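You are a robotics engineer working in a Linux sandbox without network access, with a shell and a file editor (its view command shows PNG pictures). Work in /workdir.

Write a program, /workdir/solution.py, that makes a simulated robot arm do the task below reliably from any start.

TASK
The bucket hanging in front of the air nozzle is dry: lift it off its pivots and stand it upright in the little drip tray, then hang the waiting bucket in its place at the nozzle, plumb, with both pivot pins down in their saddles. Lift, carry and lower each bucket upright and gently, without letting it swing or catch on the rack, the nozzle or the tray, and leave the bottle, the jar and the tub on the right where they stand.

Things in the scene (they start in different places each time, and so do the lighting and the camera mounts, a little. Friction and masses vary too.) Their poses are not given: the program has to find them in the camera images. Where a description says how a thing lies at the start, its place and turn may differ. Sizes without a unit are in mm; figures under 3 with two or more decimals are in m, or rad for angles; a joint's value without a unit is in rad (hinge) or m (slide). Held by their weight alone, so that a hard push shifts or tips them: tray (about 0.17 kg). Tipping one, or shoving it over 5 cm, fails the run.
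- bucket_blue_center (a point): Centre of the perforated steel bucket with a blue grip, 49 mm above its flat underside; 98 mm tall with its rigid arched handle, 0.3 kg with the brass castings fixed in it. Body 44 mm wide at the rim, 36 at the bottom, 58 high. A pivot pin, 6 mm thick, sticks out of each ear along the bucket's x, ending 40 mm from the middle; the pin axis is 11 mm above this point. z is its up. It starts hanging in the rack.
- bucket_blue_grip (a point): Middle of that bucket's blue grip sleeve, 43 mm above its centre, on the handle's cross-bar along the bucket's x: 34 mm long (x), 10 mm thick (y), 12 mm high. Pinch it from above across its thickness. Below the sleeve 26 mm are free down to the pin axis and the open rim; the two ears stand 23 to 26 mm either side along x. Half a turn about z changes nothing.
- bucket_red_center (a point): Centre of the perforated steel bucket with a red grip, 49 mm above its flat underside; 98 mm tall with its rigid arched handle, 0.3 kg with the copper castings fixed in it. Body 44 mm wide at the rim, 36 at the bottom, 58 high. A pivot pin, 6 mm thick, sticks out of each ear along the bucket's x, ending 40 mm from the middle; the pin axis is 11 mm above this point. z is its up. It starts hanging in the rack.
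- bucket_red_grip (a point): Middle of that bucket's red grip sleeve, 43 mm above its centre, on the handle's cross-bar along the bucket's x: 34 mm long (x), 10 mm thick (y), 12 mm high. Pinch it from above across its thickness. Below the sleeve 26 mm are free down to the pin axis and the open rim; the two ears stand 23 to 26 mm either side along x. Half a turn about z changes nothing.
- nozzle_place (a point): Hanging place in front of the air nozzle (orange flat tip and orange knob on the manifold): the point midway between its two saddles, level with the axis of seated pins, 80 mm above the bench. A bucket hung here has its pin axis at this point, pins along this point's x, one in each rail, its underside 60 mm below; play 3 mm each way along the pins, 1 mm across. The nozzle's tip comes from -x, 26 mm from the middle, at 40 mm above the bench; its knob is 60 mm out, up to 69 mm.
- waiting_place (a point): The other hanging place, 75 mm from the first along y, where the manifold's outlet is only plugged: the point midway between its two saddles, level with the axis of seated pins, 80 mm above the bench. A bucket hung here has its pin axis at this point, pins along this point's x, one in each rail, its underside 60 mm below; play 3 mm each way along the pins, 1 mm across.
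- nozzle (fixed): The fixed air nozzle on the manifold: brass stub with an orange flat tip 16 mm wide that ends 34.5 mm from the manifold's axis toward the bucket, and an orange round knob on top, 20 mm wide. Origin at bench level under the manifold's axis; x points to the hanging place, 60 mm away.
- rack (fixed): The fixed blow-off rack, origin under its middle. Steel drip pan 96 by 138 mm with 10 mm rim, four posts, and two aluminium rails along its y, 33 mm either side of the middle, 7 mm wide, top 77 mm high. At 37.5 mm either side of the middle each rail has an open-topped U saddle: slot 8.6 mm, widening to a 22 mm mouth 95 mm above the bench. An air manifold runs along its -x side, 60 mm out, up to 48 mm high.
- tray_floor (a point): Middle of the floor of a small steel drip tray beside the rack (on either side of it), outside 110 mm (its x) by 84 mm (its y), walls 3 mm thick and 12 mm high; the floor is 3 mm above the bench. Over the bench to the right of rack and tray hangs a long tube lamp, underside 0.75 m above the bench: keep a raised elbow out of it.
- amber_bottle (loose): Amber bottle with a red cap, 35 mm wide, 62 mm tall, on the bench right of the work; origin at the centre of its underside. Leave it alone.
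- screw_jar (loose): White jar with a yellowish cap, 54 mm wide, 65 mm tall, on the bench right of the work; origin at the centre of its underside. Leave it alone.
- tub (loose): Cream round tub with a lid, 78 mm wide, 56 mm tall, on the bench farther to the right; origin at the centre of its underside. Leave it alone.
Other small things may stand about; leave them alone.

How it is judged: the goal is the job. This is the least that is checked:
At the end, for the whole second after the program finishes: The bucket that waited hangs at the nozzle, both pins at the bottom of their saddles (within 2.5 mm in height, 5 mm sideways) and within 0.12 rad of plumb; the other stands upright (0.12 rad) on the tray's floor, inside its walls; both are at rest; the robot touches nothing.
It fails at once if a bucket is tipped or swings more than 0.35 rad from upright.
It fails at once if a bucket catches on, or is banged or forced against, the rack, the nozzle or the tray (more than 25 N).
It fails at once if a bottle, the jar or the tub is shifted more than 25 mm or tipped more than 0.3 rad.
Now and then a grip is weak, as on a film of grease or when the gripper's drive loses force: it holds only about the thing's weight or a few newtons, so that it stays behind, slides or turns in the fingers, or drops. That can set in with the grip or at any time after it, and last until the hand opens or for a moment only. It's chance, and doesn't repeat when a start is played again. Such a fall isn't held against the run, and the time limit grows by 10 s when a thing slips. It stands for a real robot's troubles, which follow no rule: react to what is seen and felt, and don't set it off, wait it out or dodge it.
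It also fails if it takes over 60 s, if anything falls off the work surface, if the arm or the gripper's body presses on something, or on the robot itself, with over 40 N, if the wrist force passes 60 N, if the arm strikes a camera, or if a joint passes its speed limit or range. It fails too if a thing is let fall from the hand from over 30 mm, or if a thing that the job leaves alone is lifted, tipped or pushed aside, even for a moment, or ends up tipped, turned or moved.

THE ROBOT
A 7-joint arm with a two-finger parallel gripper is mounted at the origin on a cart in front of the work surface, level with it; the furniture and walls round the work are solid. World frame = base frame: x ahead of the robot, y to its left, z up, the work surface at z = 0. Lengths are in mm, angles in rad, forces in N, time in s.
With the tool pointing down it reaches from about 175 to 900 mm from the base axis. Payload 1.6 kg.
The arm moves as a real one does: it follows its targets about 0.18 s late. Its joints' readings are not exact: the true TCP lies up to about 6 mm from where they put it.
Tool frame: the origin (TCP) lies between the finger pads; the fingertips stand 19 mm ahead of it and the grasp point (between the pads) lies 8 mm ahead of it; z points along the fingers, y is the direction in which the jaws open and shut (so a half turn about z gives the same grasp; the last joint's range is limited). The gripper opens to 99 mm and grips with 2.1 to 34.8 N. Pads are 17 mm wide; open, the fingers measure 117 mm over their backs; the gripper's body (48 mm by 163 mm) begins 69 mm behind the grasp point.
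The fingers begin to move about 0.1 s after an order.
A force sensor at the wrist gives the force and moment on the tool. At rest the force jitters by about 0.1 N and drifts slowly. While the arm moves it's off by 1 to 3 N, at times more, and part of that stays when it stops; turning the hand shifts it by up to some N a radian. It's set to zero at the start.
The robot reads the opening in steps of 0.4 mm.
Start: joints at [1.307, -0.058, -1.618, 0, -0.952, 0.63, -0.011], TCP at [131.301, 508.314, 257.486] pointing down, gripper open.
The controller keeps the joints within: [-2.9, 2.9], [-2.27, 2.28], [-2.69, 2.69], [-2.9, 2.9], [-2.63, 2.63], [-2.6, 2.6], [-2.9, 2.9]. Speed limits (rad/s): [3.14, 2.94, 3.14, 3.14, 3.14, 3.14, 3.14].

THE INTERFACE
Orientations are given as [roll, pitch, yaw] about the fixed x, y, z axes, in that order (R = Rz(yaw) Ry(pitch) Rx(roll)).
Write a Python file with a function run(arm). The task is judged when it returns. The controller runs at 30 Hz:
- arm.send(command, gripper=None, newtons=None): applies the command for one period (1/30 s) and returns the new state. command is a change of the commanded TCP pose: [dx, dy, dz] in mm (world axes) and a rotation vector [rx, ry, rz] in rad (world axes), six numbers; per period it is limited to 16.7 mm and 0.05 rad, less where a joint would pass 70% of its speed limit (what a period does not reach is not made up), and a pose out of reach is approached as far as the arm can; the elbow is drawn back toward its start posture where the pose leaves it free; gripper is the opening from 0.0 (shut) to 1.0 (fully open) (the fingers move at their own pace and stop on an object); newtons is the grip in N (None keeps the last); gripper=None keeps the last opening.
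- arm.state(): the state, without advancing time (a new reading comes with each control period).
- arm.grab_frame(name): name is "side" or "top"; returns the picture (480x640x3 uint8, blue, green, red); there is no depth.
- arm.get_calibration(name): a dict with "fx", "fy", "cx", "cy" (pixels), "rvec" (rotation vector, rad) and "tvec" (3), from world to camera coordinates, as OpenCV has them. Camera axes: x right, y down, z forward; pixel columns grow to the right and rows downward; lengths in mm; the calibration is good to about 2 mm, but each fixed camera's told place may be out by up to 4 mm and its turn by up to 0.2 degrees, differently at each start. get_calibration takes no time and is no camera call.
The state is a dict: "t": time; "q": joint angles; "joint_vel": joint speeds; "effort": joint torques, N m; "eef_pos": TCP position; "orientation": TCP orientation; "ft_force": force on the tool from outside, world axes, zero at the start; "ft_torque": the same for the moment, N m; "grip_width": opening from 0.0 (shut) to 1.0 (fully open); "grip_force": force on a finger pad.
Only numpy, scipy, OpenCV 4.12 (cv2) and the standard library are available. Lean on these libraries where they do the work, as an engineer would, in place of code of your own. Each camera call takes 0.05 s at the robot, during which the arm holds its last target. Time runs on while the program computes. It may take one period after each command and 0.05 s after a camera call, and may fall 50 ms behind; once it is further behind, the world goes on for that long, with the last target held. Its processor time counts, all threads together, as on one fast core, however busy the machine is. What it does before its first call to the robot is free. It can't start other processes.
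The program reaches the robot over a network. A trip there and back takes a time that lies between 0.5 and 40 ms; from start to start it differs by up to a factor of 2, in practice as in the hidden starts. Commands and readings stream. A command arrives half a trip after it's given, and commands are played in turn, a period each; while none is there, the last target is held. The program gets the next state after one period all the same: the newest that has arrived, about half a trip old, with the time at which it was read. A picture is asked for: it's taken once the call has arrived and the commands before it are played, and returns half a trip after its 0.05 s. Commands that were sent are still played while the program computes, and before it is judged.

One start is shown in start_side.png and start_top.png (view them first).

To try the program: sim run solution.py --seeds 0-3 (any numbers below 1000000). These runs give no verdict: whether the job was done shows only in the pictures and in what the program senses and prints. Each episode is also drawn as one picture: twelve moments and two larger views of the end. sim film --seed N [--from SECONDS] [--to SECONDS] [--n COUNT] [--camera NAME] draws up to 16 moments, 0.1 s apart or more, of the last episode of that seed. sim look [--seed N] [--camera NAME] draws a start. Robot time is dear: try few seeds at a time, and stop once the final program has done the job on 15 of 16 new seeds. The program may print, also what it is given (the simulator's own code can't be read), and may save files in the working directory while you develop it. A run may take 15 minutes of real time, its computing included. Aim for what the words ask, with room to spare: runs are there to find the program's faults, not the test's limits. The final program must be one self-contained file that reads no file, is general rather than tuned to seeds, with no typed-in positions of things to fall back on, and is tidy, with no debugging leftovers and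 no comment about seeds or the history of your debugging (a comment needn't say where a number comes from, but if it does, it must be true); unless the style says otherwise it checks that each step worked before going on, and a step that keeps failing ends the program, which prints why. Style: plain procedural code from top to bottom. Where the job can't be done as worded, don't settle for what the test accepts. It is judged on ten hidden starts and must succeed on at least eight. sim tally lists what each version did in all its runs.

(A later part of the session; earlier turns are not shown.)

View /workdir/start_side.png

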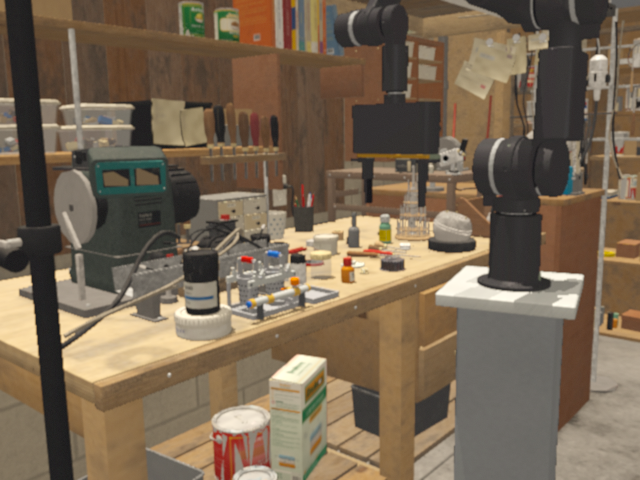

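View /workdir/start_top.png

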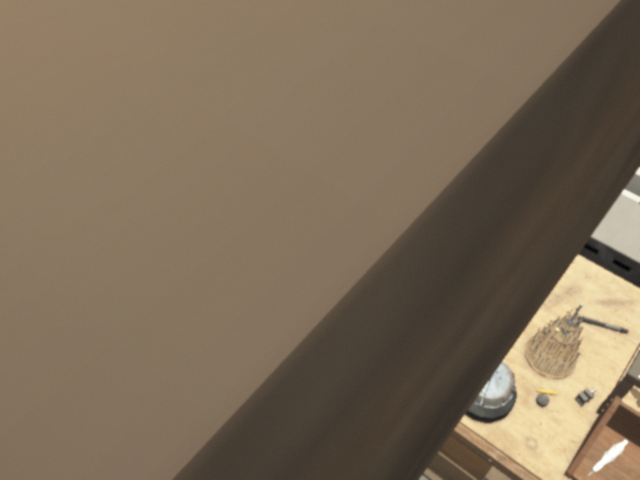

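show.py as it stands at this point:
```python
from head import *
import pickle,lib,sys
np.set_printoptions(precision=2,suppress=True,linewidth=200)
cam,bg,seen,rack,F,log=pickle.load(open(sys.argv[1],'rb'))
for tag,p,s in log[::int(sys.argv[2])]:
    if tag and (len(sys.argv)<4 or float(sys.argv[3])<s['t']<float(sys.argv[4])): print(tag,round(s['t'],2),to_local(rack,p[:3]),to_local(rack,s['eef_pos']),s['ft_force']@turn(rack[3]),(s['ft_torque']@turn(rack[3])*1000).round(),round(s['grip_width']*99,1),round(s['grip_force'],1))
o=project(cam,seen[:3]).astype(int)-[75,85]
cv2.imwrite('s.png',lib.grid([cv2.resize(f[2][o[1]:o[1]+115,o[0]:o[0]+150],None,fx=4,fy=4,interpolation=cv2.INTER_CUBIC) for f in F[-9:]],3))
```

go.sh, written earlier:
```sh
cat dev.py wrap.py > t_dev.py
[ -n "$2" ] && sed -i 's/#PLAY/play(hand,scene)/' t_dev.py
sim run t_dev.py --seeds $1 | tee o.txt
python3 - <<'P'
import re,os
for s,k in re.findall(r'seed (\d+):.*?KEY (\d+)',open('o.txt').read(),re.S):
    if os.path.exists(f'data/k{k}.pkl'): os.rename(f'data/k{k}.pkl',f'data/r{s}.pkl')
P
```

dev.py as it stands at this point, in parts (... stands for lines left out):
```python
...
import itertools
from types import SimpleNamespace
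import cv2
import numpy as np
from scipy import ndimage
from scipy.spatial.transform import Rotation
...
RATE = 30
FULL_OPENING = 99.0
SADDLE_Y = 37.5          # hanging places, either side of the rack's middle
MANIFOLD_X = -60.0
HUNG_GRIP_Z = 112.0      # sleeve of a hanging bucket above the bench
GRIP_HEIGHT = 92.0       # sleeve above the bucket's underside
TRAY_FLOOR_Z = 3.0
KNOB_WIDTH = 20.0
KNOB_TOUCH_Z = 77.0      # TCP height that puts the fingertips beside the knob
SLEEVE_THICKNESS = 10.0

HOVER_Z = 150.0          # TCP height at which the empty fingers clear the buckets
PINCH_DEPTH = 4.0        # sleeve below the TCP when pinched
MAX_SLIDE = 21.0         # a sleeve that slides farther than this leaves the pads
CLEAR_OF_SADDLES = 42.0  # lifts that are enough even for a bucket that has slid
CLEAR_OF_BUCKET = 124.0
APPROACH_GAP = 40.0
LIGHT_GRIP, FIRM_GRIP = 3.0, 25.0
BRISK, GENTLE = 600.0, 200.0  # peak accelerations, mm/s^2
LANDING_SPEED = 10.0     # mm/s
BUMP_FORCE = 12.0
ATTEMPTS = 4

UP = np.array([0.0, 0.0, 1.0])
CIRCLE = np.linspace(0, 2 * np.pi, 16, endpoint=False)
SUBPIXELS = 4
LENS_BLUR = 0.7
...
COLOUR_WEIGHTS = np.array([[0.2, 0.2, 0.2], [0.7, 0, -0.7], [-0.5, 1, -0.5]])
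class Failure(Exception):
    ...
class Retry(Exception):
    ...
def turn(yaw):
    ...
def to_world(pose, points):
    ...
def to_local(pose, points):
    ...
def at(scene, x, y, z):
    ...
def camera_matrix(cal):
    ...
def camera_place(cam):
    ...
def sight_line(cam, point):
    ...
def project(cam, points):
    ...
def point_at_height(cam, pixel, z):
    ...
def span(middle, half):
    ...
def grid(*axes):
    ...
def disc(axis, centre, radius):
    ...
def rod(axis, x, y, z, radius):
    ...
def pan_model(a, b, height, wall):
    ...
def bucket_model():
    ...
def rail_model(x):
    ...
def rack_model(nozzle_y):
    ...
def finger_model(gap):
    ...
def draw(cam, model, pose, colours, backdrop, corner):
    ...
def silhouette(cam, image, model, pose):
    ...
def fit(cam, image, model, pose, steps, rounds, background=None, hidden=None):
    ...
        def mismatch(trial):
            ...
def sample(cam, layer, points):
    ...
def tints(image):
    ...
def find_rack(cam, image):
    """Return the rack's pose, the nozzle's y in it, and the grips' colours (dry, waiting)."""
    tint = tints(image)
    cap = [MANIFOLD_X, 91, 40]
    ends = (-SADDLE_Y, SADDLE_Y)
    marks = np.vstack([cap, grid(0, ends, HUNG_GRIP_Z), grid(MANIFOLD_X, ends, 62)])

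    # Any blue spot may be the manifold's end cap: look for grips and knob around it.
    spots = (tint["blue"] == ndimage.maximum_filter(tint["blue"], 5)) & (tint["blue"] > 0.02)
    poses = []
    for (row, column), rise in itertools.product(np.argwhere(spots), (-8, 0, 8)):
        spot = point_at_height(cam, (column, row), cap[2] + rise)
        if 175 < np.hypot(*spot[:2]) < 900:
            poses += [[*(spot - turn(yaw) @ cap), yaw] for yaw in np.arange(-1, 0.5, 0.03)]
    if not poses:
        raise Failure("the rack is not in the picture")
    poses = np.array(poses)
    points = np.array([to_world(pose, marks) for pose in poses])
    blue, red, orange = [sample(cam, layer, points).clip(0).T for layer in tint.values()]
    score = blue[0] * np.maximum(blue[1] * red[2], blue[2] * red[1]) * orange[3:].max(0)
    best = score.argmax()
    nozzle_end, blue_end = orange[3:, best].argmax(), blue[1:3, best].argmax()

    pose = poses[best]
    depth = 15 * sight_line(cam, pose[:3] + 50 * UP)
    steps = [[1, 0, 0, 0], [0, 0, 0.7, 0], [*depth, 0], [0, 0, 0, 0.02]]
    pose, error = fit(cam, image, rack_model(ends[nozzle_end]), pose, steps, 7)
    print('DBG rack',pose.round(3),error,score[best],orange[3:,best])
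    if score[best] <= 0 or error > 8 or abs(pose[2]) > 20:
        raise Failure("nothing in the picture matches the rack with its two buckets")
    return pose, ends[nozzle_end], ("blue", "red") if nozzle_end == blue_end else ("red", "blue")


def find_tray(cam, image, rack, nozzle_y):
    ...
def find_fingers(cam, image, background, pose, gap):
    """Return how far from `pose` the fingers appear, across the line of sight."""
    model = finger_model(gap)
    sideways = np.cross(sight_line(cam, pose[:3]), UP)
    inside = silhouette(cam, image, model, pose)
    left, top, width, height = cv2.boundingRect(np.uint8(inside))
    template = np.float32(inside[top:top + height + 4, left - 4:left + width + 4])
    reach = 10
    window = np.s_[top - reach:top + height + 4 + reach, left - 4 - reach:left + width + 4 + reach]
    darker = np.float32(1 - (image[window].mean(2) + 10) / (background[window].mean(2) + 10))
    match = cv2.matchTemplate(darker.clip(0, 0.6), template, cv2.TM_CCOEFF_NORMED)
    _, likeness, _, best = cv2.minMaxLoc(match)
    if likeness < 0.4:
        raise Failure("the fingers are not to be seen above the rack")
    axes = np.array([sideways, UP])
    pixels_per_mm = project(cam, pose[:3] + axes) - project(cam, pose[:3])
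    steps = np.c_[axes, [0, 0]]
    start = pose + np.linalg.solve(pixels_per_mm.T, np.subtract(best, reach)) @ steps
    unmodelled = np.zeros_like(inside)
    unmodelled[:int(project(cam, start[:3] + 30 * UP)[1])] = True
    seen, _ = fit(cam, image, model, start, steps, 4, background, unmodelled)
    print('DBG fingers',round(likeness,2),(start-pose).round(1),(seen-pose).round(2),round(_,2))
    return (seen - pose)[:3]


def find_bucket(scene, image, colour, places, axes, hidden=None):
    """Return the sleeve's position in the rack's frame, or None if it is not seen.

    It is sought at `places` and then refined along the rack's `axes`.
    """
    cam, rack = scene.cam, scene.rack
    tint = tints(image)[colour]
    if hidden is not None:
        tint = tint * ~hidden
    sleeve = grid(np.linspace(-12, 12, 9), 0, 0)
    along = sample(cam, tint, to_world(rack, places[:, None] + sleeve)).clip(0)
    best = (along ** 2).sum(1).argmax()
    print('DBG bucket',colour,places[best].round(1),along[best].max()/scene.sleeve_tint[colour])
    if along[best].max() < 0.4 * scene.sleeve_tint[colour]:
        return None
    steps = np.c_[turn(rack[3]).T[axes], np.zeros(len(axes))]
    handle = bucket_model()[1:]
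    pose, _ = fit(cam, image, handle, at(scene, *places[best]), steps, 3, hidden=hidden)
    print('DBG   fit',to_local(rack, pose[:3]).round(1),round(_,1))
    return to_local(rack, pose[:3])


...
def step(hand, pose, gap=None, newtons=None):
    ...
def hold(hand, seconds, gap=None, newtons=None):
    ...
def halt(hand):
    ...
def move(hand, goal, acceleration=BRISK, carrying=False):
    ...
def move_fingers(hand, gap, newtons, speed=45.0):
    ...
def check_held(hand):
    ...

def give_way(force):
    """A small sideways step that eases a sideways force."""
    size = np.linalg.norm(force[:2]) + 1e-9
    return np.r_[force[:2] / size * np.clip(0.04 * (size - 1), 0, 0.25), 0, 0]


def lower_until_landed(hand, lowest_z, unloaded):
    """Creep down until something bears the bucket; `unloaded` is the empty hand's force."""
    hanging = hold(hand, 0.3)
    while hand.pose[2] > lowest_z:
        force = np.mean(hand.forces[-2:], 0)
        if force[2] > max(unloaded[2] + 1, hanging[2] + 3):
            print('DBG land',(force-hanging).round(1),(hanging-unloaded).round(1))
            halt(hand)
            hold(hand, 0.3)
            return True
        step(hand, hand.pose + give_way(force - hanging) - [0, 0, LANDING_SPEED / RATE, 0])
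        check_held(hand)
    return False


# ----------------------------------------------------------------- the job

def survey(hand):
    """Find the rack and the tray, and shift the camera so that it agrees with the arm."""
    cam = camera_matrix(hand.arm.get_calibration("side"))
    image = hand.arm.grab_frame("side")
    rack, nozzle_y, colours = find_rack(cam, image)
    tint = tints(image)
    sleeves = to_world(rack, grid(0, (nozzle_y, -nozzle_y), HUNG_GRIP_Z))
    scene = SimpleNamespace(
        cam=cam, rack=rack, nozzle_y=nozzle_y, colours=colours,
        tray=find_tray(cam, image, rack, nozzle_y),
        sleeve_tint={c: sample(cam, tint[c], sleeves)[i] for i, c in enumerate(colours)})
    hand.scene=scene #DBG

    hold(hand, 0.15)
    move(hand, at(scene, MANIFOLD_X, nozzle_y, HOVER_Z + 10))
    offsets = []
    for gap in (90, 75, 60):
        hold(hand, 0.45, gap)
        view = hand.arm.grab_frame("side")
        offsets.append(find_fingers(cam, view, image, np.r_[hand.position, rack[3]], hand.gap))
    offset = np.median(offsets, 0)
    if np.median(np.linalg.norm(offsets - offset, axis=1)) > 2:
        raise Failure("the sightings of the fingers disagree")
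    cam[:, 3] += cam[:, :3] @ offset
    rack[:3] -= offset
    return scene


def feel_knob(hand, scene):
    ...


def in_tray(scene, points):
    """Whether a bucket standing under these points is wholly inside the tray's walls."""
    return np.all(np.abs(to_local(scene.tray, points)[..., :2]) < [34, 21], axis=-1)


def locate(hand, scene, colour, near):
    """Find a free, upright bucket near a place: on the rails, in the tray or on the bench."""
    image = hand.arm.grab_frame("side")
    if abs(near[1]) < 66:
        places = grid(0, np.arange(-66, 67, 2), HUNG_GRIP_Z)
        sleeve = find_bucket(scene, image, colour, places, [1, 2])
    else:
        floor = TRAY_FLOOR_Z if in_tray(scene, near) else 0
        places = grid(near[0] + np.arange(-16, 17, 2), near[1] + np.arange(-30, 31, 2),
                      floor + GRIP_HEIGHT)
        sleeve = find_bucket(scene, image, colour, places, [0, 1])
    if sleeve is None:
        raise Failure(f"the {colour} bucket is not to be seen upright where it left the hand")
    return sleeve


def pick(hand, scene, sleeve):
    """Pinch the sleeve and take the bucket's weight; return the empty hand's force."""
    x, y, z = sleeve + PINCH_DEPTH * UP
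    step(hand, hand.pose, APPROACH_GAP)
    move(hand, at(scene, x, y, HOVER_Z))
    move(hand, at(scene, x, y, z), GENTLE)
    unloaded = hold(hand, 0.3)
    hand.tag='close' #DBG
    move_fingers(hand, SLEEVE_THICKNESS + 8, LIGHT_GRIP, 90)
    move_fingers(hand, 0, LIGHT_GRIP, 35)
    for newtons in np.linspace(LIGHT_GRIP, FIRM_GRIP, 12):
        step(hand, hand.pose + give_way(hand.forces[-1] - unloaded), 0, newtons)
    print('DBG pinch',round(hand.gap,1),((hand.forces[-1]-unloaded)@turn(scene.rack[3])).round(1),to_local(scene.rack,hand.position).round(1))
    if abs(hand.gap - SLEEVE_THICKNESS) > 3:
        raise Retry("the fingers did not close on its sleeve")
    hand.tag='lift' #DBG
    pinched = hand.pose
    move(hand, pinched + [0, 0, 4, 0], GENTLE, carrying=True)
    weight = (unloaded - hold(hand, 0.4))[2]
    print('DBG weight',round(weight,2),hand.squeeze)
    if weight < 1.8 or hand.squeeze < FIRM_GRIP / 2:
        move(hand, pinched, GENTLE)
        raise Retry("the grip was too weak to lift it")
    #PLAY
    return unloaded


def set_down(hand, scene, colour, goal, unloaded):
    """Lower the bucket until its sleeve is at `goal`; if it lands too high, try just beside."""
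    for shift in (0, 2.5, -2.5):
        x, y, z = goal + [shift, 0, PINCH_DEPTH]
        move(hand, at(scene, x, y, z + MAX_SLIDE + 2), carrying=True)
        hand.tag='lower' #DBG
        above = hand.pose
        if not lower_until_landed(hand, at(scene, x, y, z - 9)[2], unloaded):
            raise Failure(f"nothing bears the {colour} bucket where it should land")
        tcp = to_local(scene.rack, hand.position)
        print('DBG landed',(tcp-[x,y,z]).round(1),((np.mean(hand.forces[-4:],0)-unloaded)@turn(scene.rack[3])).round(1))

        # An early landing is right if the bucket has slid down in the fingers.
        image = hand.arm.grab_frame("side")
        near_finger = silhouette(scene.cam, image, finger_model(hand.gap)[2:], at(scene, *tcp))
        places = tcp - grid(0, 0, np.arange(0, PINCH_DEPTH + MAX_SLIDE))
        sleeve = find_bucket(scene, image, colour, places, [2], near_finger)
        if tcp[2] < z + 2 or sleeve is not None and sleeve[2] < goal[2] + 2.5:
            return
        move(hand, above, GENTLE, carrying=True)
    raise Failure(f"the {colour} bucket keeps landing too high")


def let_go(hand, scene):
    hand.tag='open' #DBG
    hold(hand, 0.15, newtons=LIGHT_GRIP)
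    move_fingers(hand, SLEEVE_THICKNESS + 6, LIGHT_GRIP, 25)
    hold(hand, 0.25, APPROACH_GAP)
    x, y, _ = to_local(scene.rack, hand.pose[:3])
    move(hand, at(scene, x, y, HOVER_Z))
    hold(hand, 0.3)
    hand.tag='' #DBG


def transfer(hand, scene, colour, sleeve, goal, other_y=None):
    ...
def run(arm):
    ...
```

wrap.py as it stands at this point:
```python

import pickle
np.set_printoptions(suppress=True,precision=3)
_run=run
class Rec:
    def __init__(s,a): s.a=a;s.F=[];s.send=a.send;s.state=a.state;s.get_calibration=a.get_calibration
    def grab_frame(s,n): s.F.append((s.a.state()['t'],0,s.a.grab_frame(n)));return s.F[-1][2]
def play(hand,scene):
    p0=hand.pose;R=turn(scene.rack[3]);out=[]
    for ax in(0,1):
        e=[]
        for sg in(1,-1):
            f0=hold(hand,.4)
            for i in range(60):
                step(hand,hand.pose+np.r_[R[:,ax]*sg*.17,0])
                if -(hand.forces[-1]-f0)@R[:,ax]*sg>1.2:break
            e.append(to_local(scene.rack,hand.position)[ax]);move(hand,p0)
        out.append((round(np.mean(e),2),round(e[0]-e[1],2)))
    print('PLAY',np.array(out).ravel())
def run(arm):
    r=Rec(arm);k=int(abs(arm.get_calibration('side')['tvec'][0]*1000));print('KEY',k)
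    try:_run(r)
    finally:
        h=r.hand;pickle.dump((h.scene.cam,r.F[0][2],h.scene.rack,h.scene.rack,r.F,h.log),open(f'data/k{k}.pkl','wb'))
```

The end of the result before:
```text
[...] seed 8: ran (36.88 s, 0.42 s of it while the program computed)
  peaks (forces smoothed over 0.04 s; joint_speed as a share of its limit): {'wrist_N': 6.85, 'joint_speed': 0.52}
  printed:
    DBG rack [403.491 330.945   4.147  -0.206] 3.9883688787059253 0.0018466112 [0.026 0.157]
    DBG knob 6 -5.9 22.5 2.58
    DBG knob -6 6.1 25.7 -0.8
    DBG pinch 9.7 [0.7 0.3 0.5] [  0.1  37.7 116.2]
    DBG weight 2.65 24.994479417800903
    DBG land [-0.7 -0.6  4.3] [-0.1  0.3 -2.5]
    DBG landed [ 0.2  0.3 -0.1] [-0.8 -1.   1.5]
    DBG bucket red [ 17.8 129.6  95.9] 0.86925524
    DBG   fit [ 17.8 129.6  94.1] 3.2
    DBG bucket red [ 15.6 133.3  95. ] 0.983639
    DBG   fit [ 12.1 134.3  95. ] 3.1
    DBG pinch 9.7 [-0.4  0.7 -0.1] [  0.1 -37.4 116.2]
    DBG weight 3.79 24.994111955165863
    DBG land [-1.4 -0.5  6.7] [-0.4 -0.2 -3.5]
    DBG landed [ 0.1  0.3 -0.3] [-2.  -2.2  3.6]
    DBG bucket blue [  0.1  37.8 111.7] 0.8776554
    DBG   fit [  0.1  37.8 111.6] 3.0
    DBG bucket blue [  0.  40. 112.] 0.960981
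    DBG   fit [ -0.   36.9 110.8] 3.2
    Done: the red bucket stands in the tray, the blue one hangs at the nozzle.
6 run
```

```bash
cd /workdir; cat > c6.py <<'E'
import pickle,lib
from dev import *
np.set_printoptions(suppress=True,precision=1,linewidth=200)
S=[]
for s in range(1,9):
    cam,bg,_,rack,F,log=pickle.load(open(f'data/r{s}.pkl','rb'));sc=SimpleNamespace(cam=cam,rack=rack)
    y=np.sign(to_local(rack,log[-1][1][:3])[1])*37.5;st=np.c_[turn(rack[3]).T,[0,0,0]]
    t=[to_local(rack,l[2]['eef_pos']) for l in log if l[2]['t']<=F[4][0]][-1];t[2]=95
    o=[]
    for m in(bucket_model(),bucket_model()[1:]):
        for im,p,ax in((bg,[0,y,112],[1,2]),(F[-1][2],[0,y,112],[1,2]),(F[5][2],t,[0,1])):
            o.append(to_local(rack,fit(cam,im,m,at(sc,*p),st[ax],4)[0][:3])-p)
    print(s,*o)
    c=project(cam,rack[:3]).astype(int)-[80,75]
    S+=[cv2.resize(F[i][2][c[1]:c[1]+110,c[0]:c[0]+160],None,fx=3,fy=3,interpolation=cv2.INTER_CUBIC) for i in(5,-1)]
cv2.imwrite('s.png',lib.grid(S,4))
E
OMP_NUM_THREADS=1 python3 c6.py
```

View /workdir/s.png

```text
1 [ 0.   0.2 -0.1] [ 0.  -0.2 -0.9] [-1.4  1.3  0. ] [ 0.   0.  -0.3] [-0.  -0.7 -1. ] [-3.   3.8  0. ]
2 [ 0.   0.  -0.6] [ 0.  -0.7 -0.7] [ 1.  -0.7  0. ] [-0.   0.  -0.9] [-0.  -0.8 -1.1] [ 0.5 -0.7  0. ]
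3 [ 0.   0.  -0.1] [ 0.  0. -1.] [-1.8  1.   0. ] [-0.  -0.6 -0.1] [-0.  -0.1 -1.1] [-1.7  1.5  0. ]
4 [ 0.  -0.2 -0.3] [-0.   0.  -1.5] [-3.3  1.4  0. ] [ 0.  -0.3 -0.4] [ 0.  -0.2 -1.6] [-4.1  1.8  0. ]
5 [-0.  -0.8  0.4] [-0.  -0.6 -1.1] [-6.4  6.7  0. ] [ 0.  -1.   0.5] [ 0.  -0.7 -1. ] [-7.4  7.7  0. ]
6 [-0.  -0.  -0.2] [ 0.  -0.7 -0.6] [-1.4  1.1  0. ] [-0.  -0.1 -0.4] [-0.  -0.7 -0.9] [-2.5  1.6  0. ]
7 [ 0.  -0.8  0.4] [ 0.  -0.6 -1.2] [-1.5  1.9  0. ] [ 0.  -1.2  0.4] [-0.  -0.8 -1.2] [-2.4  2.7  0. ]
8 [-0.  -0.2  0. ] [ 0.  -0.4 -1.1] [-5.  4.  0.] [-0.  -0.6 -0. ] [ 0.  -0.9 -1.3] [-5.7  4.7  0. ]
```

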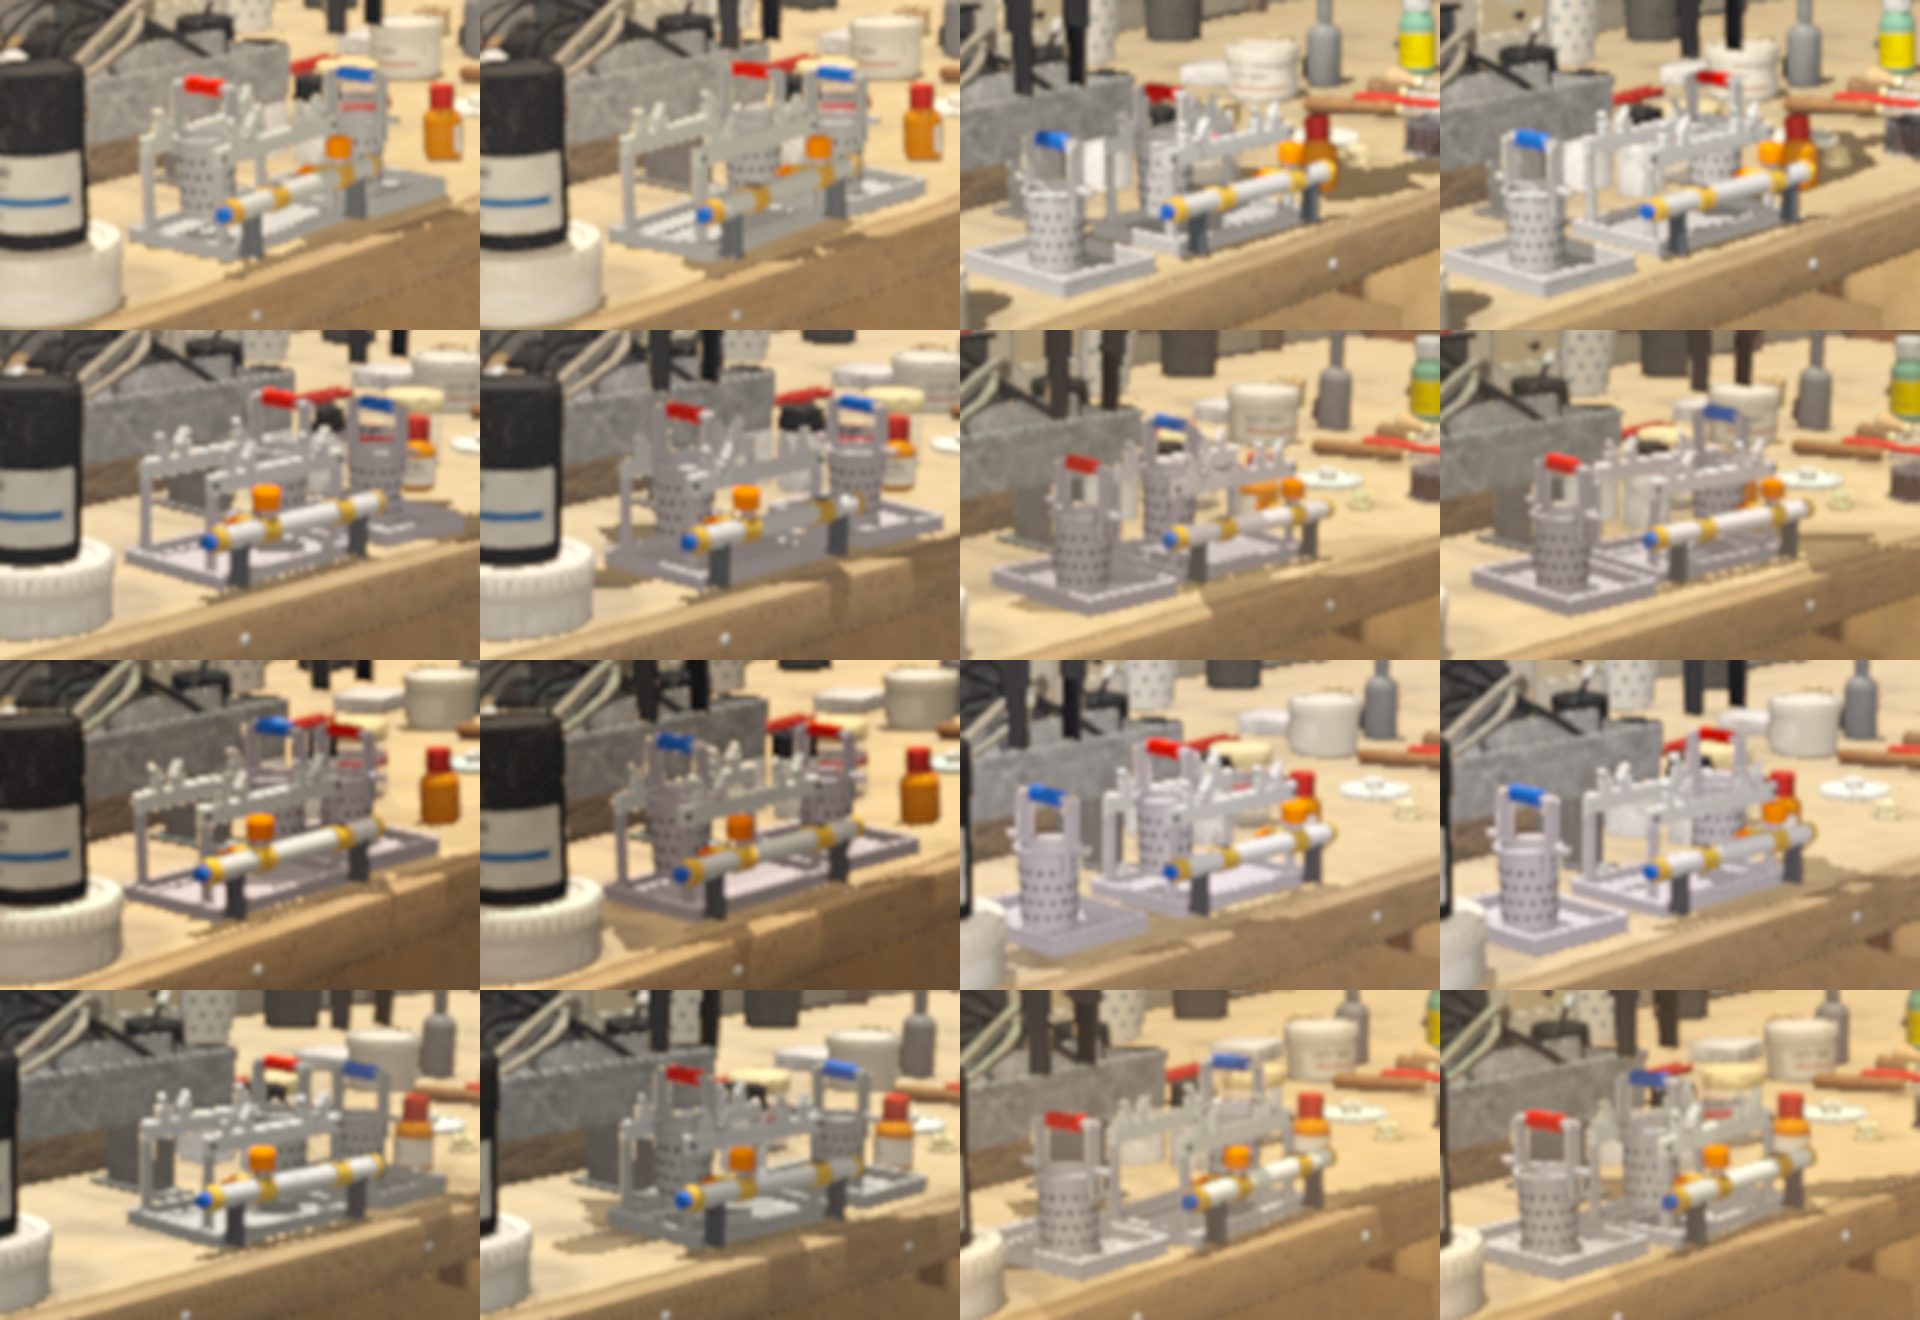

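```bash
cd /workdir; python3 - <<'E'
s=open('dev.py').read()
def rep(a,b):
    global s
    assert s.count(a)==1,a
    s=s.replace(a,b)
def func(name,new):
    global s
    a=s.index('def '+name+'(');b=s.index('\n\n\n',a);s=s[:a]+new.strip('\n')+s[b:]
rep('''    return pose, ends[nozzle_end], ("blue"''','''
    # The fit takes the distance from the rack's apparent size; that it stands on
    # the bench is a second, weaker clue.
    pose[:3] -= 0.25 * depth * pose[2] / depth[2]
    return pose, ends[nozzle_end], ("blue"''')
func('find_bucket','''
def find_bucket(scene, image, colour, places, axes=None, hidden=None):
    """Return the sleeve's position in the rack's frame, or None if it is not seen.

    It is sought at `places` and refined along the rack's `axes`: by default y and z
    for a bucket on the rails, x and y for one that stands.
    """
    cam, rack = scene.cam, scene.rack
    steel, full = scene.tint_range[colour]
    tint = (tints(image)[colour] - steel) / (full - steel)
    if hidden is not None:
        tint[hidden] = 0
    sleeve = grid(np.linspace(-12, 12, 9), 0, 0)
    along = sample(cam, tint, to_world(rack, places[:, None] + sleeve)).clip(0)
    best = (along ** 2).sum(1).argmax()
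    if along[best].max() < 0.3:
        print('DBG unseen',along[best].max())
        return None
    if axes is None:
        axes = [1, 2] if places[best, 2] == HUNG_GRIP_Z else [0, 1]
    steps = np.c_[turn(rack[3]).T[axes], np.zeros(len(axes))]
    bias = -0.7 * UP  # with the hand above it, a bucket is seen slightly low
    pose, _ = fit(cam, image, bucket_model(), at(scene, *(places[best] + bias)), steps, 3,
                  hidden=hidden)
    print('DBG bucket',colour,places[best].round(1),round(along[best].max(),2),(to_local(rack, pose[:3])-bias).round(1))
    return to_local(rack, pose[:3]) - bias
''')
rep('''        sleeve_tint={c: sample(cam, tint[c], sleeves)[i] for i, c in enumerate(colours)})''','''        tint_range={c: (np.median(tint[c][steel]), sample(cam, tint[c], sleeves)[i])
                    for i, c in enumerate(colours)})''')
rep('''    sleeves = to_world''','''    steel = silhouette(cam, image, rack_model(nozzle_y), rack)
    sleeves = to_world''')
func('lower_until_landed','''
def lower_until_landed(hand, lowest_z, unloaded):
    """Creep down until something bears the bucket; `unloaded` is the empty hand's force."""
    hanging = hold(hand, 0.3)
    while hand.pose[2] > lowest_z:
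        force = np.mean(hand.forces[-2:], 0)
        if force[2] > max(unloaded[2], hanging[2] + 2.5):
            print('DBG land',(force-hanging).round(1),(hanging-unloaded).round(1))
            break
        step(hand, hand.pose + give_way(force - hanging) - [0, 0, LANDING_SPEED / RATE, 0])
        check_held(hand)
    halt(hand)
    hold(hand, 0.3)
''')
func('locate','''
def locate(hand, scene, colour, near):
    """Find a free, upright bucket near a place: on the rails, in the tray or on the bench."""
    ys = near[1] + np.arange(-44, 45, 2)
    hanging = grid(0, ys[np.abs(ys) < 66], HUNG_GRIP_Z)
    standing = grid(near[0] + np.arange(-20, 21, 2), ys[np.abs(ys) > 80], GRIP_HEIGHT)
    standing[in_tray(scene, standing), 2] += TRAY_FLOOR_Z
    image = hand.arm.grab_frame("side")
    sleeve = find_bucket(scene, image, colour, np.vstack([hanging, standing]))
    if sleeve is None:
        raise Failure(f"the {colour} bucket is not to be seen upright where it left the hand")
    return sleeve


def locate_in_hand(hand, scene, colour):
    """Return the heights above the bench of the TCP and of the held sleeve (NaN if unseen)."""
    tcp = to_local(scene.rack, hand.position)
    image = hand.arm.grab_frame("side")
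    near_finger = silhouette(scene.cam, image, finger_model(hand.gap)[2:], at(scene, *tcp))
    places = tcp - grid(0, 0, np.arange(-4, PINCH_DEPTH + MAX_SLIDE))
    sleeve = find_bucket(scene, image, colour, places, [2], near_finger)
    print('DBG slide',None if sleeve is None else round(tcp[2]-sleeve[2]-PINCH_DEPTH,1))
    return tcp[2], np.nan if sleeve is None else sleeve[2]
''')
func('set_down','''
def set_down(hand, scene, colour, goal, unloaded):
    """Lower the bucket until its sleeve is at `goal`; if it lands too high, try just beside."""
    for shift in (0, 2.5, -2.5):
        x, y, z = goal + [shift, 0, PINCH_DEPTH]
        above = at(scene, x, y, z + MAX_SLIDE + 2)
        move(hand, above, carrying=True)
        hand.tag='lower' #DBG
        lower_until_landed(hand, at(scene, x, y, z - 6)[2], unloaded)
        print('DBG landed',(to_local(scene.rack, hand.position)-[x,y,z]).round(1),((np.mean(hand.forces[-4:],0)-unloaded)@turn(scene.rack[3])).round(1))

        # An early landing is right if the bucket has slid down in the fingers.
        tcp_z, sleeve_z = locate_in_hand(hand, scene, colour)
        if tcp_z < z + 2 or sleeve_z < goal[2] + 2.5:
            return
        move(hand, above, GENTLE, carrying=True)
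    raise Failure(f"the {colour} bucket keeps landing too high")
''')
rep('''    x, y, _ = to_local(scene.rack, hand.pose[:3])
    move(hand, at(scene, x, y, HOVER_Z))''','''    x, y, z = to_local(scene.rack, hand.pose[:3])
    move(hand, at(scene, x, y, max(z, HOVER_Z)))''')
func('transfer','''
def carry(hand, scene, colour, sleeve, goal, lift, may_regrip):
    """Pick the bucket up, raise it by `lift` over hanging height and set it down at `goal`."""
    unloaded = pick(hand, scene, sleeve)
    height = HUNG_GRIP_Z + PINCH_DEPTH + lift
    hand.tag='raise' #DBG
    move(hand, at(scene, sleeve[0], sleeve[1], height), GENTLE, carrying=True)
    hold(hand, 0.25)
    check_held(hand)
    tcp_z, sleeve_z = locate_in_hand(hand, scene, colour)
    if may_regrip and (tcp_z - sleeve_z > PINCH_DEPTH + 3.5 or hand.squeeze < FIRM_GRIP / 2):
        set_down(hand, scene, colour, sleeve, unloaded)
        raise Retry("it was loose in the fingers and has been put back")
    hand.tag='carry' #DBG
    move(hand, at(scene, sleeve[0], goal[1], height), carrying=True)
    hand.tag='down' #DBG
    set_down(hand, scene, colour, goal, unloaded)


def transfer(hand, scene, colour, sleeve, goal, other_y=None):
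    """Bring a bucket from `sleeve` to `goal`, over the one hanging at `other_y` if need be."""
    for attempt in range(ATTEMPTS):
        blocked = other_y is not None and (sleeve[1] - other_y) * (goal[1] - other_y) < 0
        lift = CLEAR_OF_BUCKET if blocked else CLEAR_OF_SADDLES
        try:
            carry(hand, scene, colour, sleeve, goal, lift, may_regrip=attempt == 0)
        except Retry as reason:
            print(f"{colour} bucket: {reason}")
        left_at = to_local(scene.rack, hand.position)
        let_go(hand, scene)
        sleeve = locate(hand, scene, colour, left_at)
        there = in_tray(scene, sleeve) if in_tray(scene, goal) else np.linalg.norm(sleeve - goal) < 3
        # A bucket lost short of the goal may be leaning on something, however it looks.
        if there and np.linalg.norm((left_at - goal)[1:]) < 50 and abs(left_at[1] - goal[1]) < 8:
            return
        if abs(abs(sleeve[1]) - SADDLE_Y) < 8:
            sleeve = np.array([0, np.copysign(SADDLE_Y, sleeve[1]), HUNG_GRIP_Z])
        print(f"{colour} bucket: not in place yet")
    raise Failure(f"the {colour} bucket is not in place after {ATTEMPTS} attempts")
''')
open('dev.py','w').write(s)
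w=open('wrap.py').read()
w=w.replace("s.send=a.send;","s.n={};s.last='';s.i=0;")
w=w.replace("    def grab_frame","""    def send(s,c,g=None,N=None):
        t=s.hand.tag
        if t!=s.last: s.n[t]=s.n.get(t,0)+1;s.i=0;s.last=t
        s.i+=1
        for tag,k,i0,n,gap in FAULT:
            if t==tag and s.n[t]==k:
                if i0<=s.i<i0+n: g,N=gap/99,2.1
                if s.i==i0+n: g,N=0.,25
        return s.a.send(c,g,N)
    def grab_frame""")
w=w.replace("_run=run","_run=run\nFAULT=[]")
w=w.replace("    try:_run(r)\n","""    try:
        _run(r);sc=r.hand.scene;u,v=project(sc.cam,at(sc,0,sc.nozzle_y,75)[:3]).astype(int)
        A=np.array([arm.grab_frame('side')[v-24:v+26,u-14:u+14].mean(2) for i in range(8)]);print('MOVING px',(np.ptp(A,axis=0)>12).sum())
""")
open('wrap.py','w').write(w)
E
sed -i '2c [ -n "$2" ] && sed -i "s/^FAULT=.*/FAULT=$2/" t_dev.py' go.sh
f() { bash go.sh "$@" | grep -v -e 'DBG fingers' -e drawn -e KEY -e 'DBG tray' -e 'DBG rack' -e printed; }
f 10; f 3 "[('raise',1,16,6,14),('carry',2,8,6,14)]"; f 1 "[('carry',1,19,6,14),('raise',3,20,2,10.5),('raise',2,20,2,10.5)]"
```

```text
seed 10: ran (39.13 s, 0.44 s of it while the program computed)
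  peaks (forces smoothed over 0.04 s; joint_speed as a share of its limit): {'wrist_N': 7.0, 'joint_speed': 0.56}
    DBG knob 6 -6.1 29.3 -0.83
    DBG knob -6 6.0 26.1 -0.7
    DBG pinch 9.7 [0.1 0.6 0.4] [  0.1 -37.2 116.2]
    DBG weight 3.16 24.999108910560608
    DBG bucket blue [ -0.1 -37.5 236.8] 1.63 [ -0.1 -37.5 237.1]
    DBG slide -1.2
    DBG land [-0.3  0.1  6. ] [-0.2  0.1 -3. ]
    DBG landed [ 0.1  0.6 -0.4] [-0.8 -0.8  1.7]
    DBG bucket blue [-16.4 138.   95.6] 1.65 [-16.4 138.   95.3]
    DBG slide -0.7
    DBG bucket blue [-16.4 140.   95. ] 1.72 [-17.6 138.6  95. ]
    DBG pinch 9.7 [-0.4  0.7  0.4] [  0.1  37.7 116.2]
    DBG weight 3.47 24.999204576015472
    DBG bucket red [ -0.1  37.4 154.8] 1.04 [ -0.1  37.4 154.2]
    DBG slide -0.4
    DBG land [-0.8 -0.5  4.4] [ 0.1  0.1 -3.2]
    DBG landed [0.1 0.2 0.5] [-1.5 -1.3  3.7]
    DBG bucket red [  0.1 -37.3 112.5] 0.93 [  0.1 -37.3 112.6]
    DBG slide -0.1
    DBG bucket red [  0.  -35.3 112. ] 0.91 [ -0.  -37.7 111.5]
    Done: the blue bucket stands in the tray, the red one hangs at the nozzle.
    MOVING px 0
1 run
seed 3: ran (59.82 s, 0.42 s of it while the program computed)
  peaks (forces smoothed over 0.04 s; joint_speed as a share of its limit): {'wrist_N': 7.71, 'joint_speed': 0.51}
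    DBG knob 6 -6.4 21.5 3.0
    DBG knob -6 6.3 26.1 -0.65
    DBG pinch 10.0 [0.4 0.6 0.3] [  0.1  37.8 116.2]
    DBG weight 1.54 13.841349631547928
    blue bucket: the grip was too weak to lift it
    DBG bucket blue [  0.   39.7 112. ] 0.96 [ -0.   37.5 111.8]
    blue bucket: not in place yet
    DBG pinch 9.7 [-0.2 -0.5  0.1] [  0.1  37.6 116.2]
    DBG weight 3.78 25.000802278518677
    blue bucket: it slipped out of the fingers
    DBG bucket blue [  0.  38. 112.] 0.95 [  0.   36.2 111.6]
    blue bucket: not in place yet
    DBG pinch 9.7 [ 0.7 -1.   1.2] [ -0.   37.6 116.2]
    DBG weight 3.65 24.99565064907074
    DBG bucket blue [  0.   37.4 237.8] 0.93 [  0.   37.4 236.2]
    DBG slide -0.4
    DBG land [ 0.  -0.8  4.9] [-0.1 -0.3 -3.4]
    DBG landed [0.3 0.3 1.2] [-0.4 -1.4  2.9]
    DBG bucket blue [   1.8 -146.6   96.2] 0.89 [   1.8 -146.6   95.5]
    DBG slide 0.7
    DBG bucket blue [   1.8 -146.6   95. ] 0.78 [   0.8 -148.2   95. ]
    DBG pinch 9.7 [-0.1  0.8  0.1] [  0.  -37.3 116.1]
    DBG weight 3.1 24.996728897094727
    DBG bucket red [ -0.1 -37.5 155.8] 0.86 [ -0.1 -37.5 154.2]
    DBG slide -0.3
    red bucket: it slipped out of the fingers
    DBG bucket red [  0.  -38.8 112. ] 0.91 [  0.  -40.6 111.7]
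    red bucket: not in place yet
    DBG pinch 9.7 [-0.5  1.3  0.1] [  0.1 -37.2 116.2]
    DBG weight 2.13 24.950732588768005
    DBG bucket red [ -0.1 -37.5 153.8] 0.91 [ -0.1 -37.5 153.4]
    DBG slide 0.4
    DBG land [-0.3 -0.6  3.3] [-0.4  0.  -2.3]
    DBG landed [ 0.1  0.3 -0.2] [-1.  -1.6  3.7]
    DBG bucket red [  0.1  37.8 112.8] 0.92 [  0.1  37.8 112.7]
    DBG slide -0.9
    DBG bucket red [  0.   39.8 112. ] 0.95 [  0.   36.6 111.4]
    Done: the blue bucket stands in the tray, the red one hangs at the nozzle.
    MOVING px 0
1 run
seed 1: ran (47.23 s, 0.48 s of it while the program computed)
  peaks (forces smoothed over 0.04 s; joint_speed as a share of its limit): {'wrist_N': 6.68, 'joint_speed': 0.53}
    DBG knob 6 -5.8 22.9 2.51
    DBG knob -6 5.9 26.1 -0.73
    DBG pinch 9.7 [0.9 0.7 0.2] [  0.1 -37.2 116.2]
    DBG weight 3.59 25.000023543834686
    DBG bucket blue [ -0.1 -37.5 153.8] 0.96 [ -0.1 -37.5 153.2]
    DBG slide 0.7
    blue bucket: it slipped out of the fingers
    DBG bucket blue [   2.6 -124.8   95. ] 0.86 [   3.  -126.2   95. ]
    blue bucket: not in place yet
    DBG pinch 9.7 [ 0.6 -1.3  0.3] [   2.6 -126.8   99. ]
    DBG weight 3.13 25.000567138195038
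    blue bucket: it slipped out of the fingers
    DBG bucket blue [   1.6 -119.5   95. ] 0.99 [   1.2 -123.4   95. ]
    DBG pinch 9.7 [-0.1  0.7 -0.4] [ -0.   37.6 116.1]
    DBG weight 2.35 24.9993234872818
    red bucket: it slipped out of the fingers
    DBG bucket red [  0.   40.2 112. ] 1.01 [  0.   37.  111.5]
    red bucket: not in place yet
    DBG pinch 9.7 [0.1 0.3 0.4] [  0.1  37.7 116.2]
    DBG weight 2.37 24.99922066926956
    DBG bucket red [ -0.1  37.5 155.8] 0.96 [ -0.1  37.5 154.2]
    DBG slide -0.4
    DBG land [-0.4 -0.   3.5] [ 0.  -0.2 -2.5]
    DBG landed [0.1 0.2 0.4] [-1.4 -0.9  3.8]
    DBG bucket red [  0.1 -37.3 114.4] 0.95 [  0.1 -37.3 113. ]
    DBG slide -0.6
    DBG bucket red [  0.  -35.3 112. ] 1.01 [  0.  -38.1 111.7]
    Done: the blue bucket stands in the tray, the red one hangs at the nozzle.
    MOVING px 0
1 run
```

```bash
cd /workdir; python3 - <<'E'
s=open('dev.py').read()
s=s.replace("hand.squeeze < FIRM_GRIP / 2","hand.squeeze < WEAK_GRIP").replace("LIGHT_GRIP, FIRM_GRIP = 3.0, 25.0","LIGHT_GRIP, FIRM_GRIP = 3.0, 25.0\nWEAK_GRIP = 18.0         # a firm grip that reads less than this has lost force").replace("weight < 1.8","weight < 1.6")
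s=s.replace("if there and np.linalg.norm((left_at - goal)[1:]) < 50 and abs(left_at[1] - goal[1]) < 8:","if there and np.all(np.abs(left_at - goal) < [25, 8, 50]):")
s=s.replace("lost short of the goal may","lost far from the goal may")
open('dev.py','w').write(s)
E
f() { bash go.sh "$@" | grep -v -e 'DBG fingers' -e drawn -e KEY -e 'DBG tray' -e 'DBG rack' -e printed -e 'DBG land ' -e pinch; }
f 11 "[('raise',1,30,1,10.4),('carry',2,15,6,14)]"; f 9 "[('carry',1,10,1,10.6),('carry',2,10,1,10.6)]"; python3 show.py data/r11.pkl 100000
```

View /workdir/s.png

```text
seed 11: ran (57.73 s, 0.46 s of it while the program computed)
  peaks (forces smoothed over 0.04 s; joint_speed as a share of its limit): {'wrist_N': 7.03, 'joint_speed': 0.57}
    DBG knob 6 -6.0 21.5 3.13
    DBG knob -6 6.3 25.7 -0.85
    DBG weight 3.54 24.99685138463974
    DBG bucket blue [ -0.1 -37.5 230.8] 0.96 [ -0.1 -37.5 231.9]
    DBG slide 3.9
    DBG landed [0.2 0.3 5. ] [-1.4 -1.3  3.2]
    DBG bucket blue [  0.2 -37.2 111. ] 0.83 [  0.2 -37.2 112.1]
    DBG slide 4.9
    blue bucket: it was loose in the fingers and has been put back
    DBG bucket blue [  0.  -35.2 112. ] 0.93 [  0.  -37.5 112.6]
    blue bucket: not in place yet
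    DBG weight 3.52 25.00060647726059
    DBG bucket blue [ -0.1 -37.5 229.8] 0.97 [ -0.1 -37.5 231.8]
    DBG slide 4.0
    DBG landed [0.3 0.5 4.2] [ 0.1 -1.1  0.6]
    DBG bucket blue [-17.5 148.9  95.2] 0.96 [-17.5 148.9  95.3]
    DBG slide 4.0
    DBG bucket blue [-15.5 148.9  95. ] 1.14 [-15.3 147.   95. ]
    DBG weight 2.7 24.996066391468048
    DBG bucket red [ -0.1  37.5 153.8] 0.75 [ -0.1  37.5 153.9]
    DBG slide -0.1
    red bucket: it slipped out of the fingers
    DBG bucket red [  0.   -7.4 112. ] 0.96 [ -0.  -10.2 112.3]
    red bucket: not in place yet
    DBG weight 2.55 24.949647188186646
    DBG bucket red [ -0.1 -10.2 153.8] 0.71 [ -0.1 -10.2 154. ]
    DBG slide -0.2
    DBG landed [0.1 0.2 0.5] [-1.6 -0.9  4.3]
    DBG bucket red [  0.1 -37.3 112.5] 0.69 [  0.1 -37.3 112.9]
    DBG slide -0.4
    DBG bucket red [  0.  -35.3 112. ] 0.84 [ -0.  -37.3 112.6]
    Done: the blue bucket stands in the tray, the red one hangs at the nozzle.
    MOVING px 0
1 run
seed 9: ran (36.48 s, 0.42 s of it while the program computed)
  peaks (forces smoothed over 0.04 s; joint_speed as a share of its limit): {'wrist_N': 8.24, 'joint_speed': 0.52}
    DBG knob 6 -6.5 37.9 -5.17
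    DBG knob -6 6.3 26.1 -0.79
    DBG weight 2.66 24.995827674865723
    DBG bucket red [ -0.1 -37.5 154.8] 0.89 [ -0.1 -37.5 153.4]
    DBG slide 0.4
    DBG landed [0.2 0.3 5.1] [-0.9 -0.6  2. ]
    DBG bucket red [  -2.8 -150.4   95.1] 0.78 [  -2.8 -150.4   95. ]
    DBG slide 5.1
    DBG bucket red [  -4.8 -144.4   95. ] 0.83 [  -5.5 -147.4   95. ]
    DBG weight 2.41 25.000306963920593
    DBG bucket blue [ -0.1  37.5 155.8] 0.91 [ -0.1  37.5 154.5]
    DBG slide -0.7
    DBG landed [0.1 0.2 9.5] [-1.3 -1.3  4.2]
    DBG bucket blue [  0.1 -37.3 112.5] 0.79 [  0.1 -37.3 113.3]
    DBG slide 8.2
    DBG bucket blue [  0.  -35.3 112. ] 0.96 [  0.  -37.1 112.7]
    Done: the red bucket stands in the tray, the blue one hangs at the nozzle.
    MOVING px 0
1 run
```

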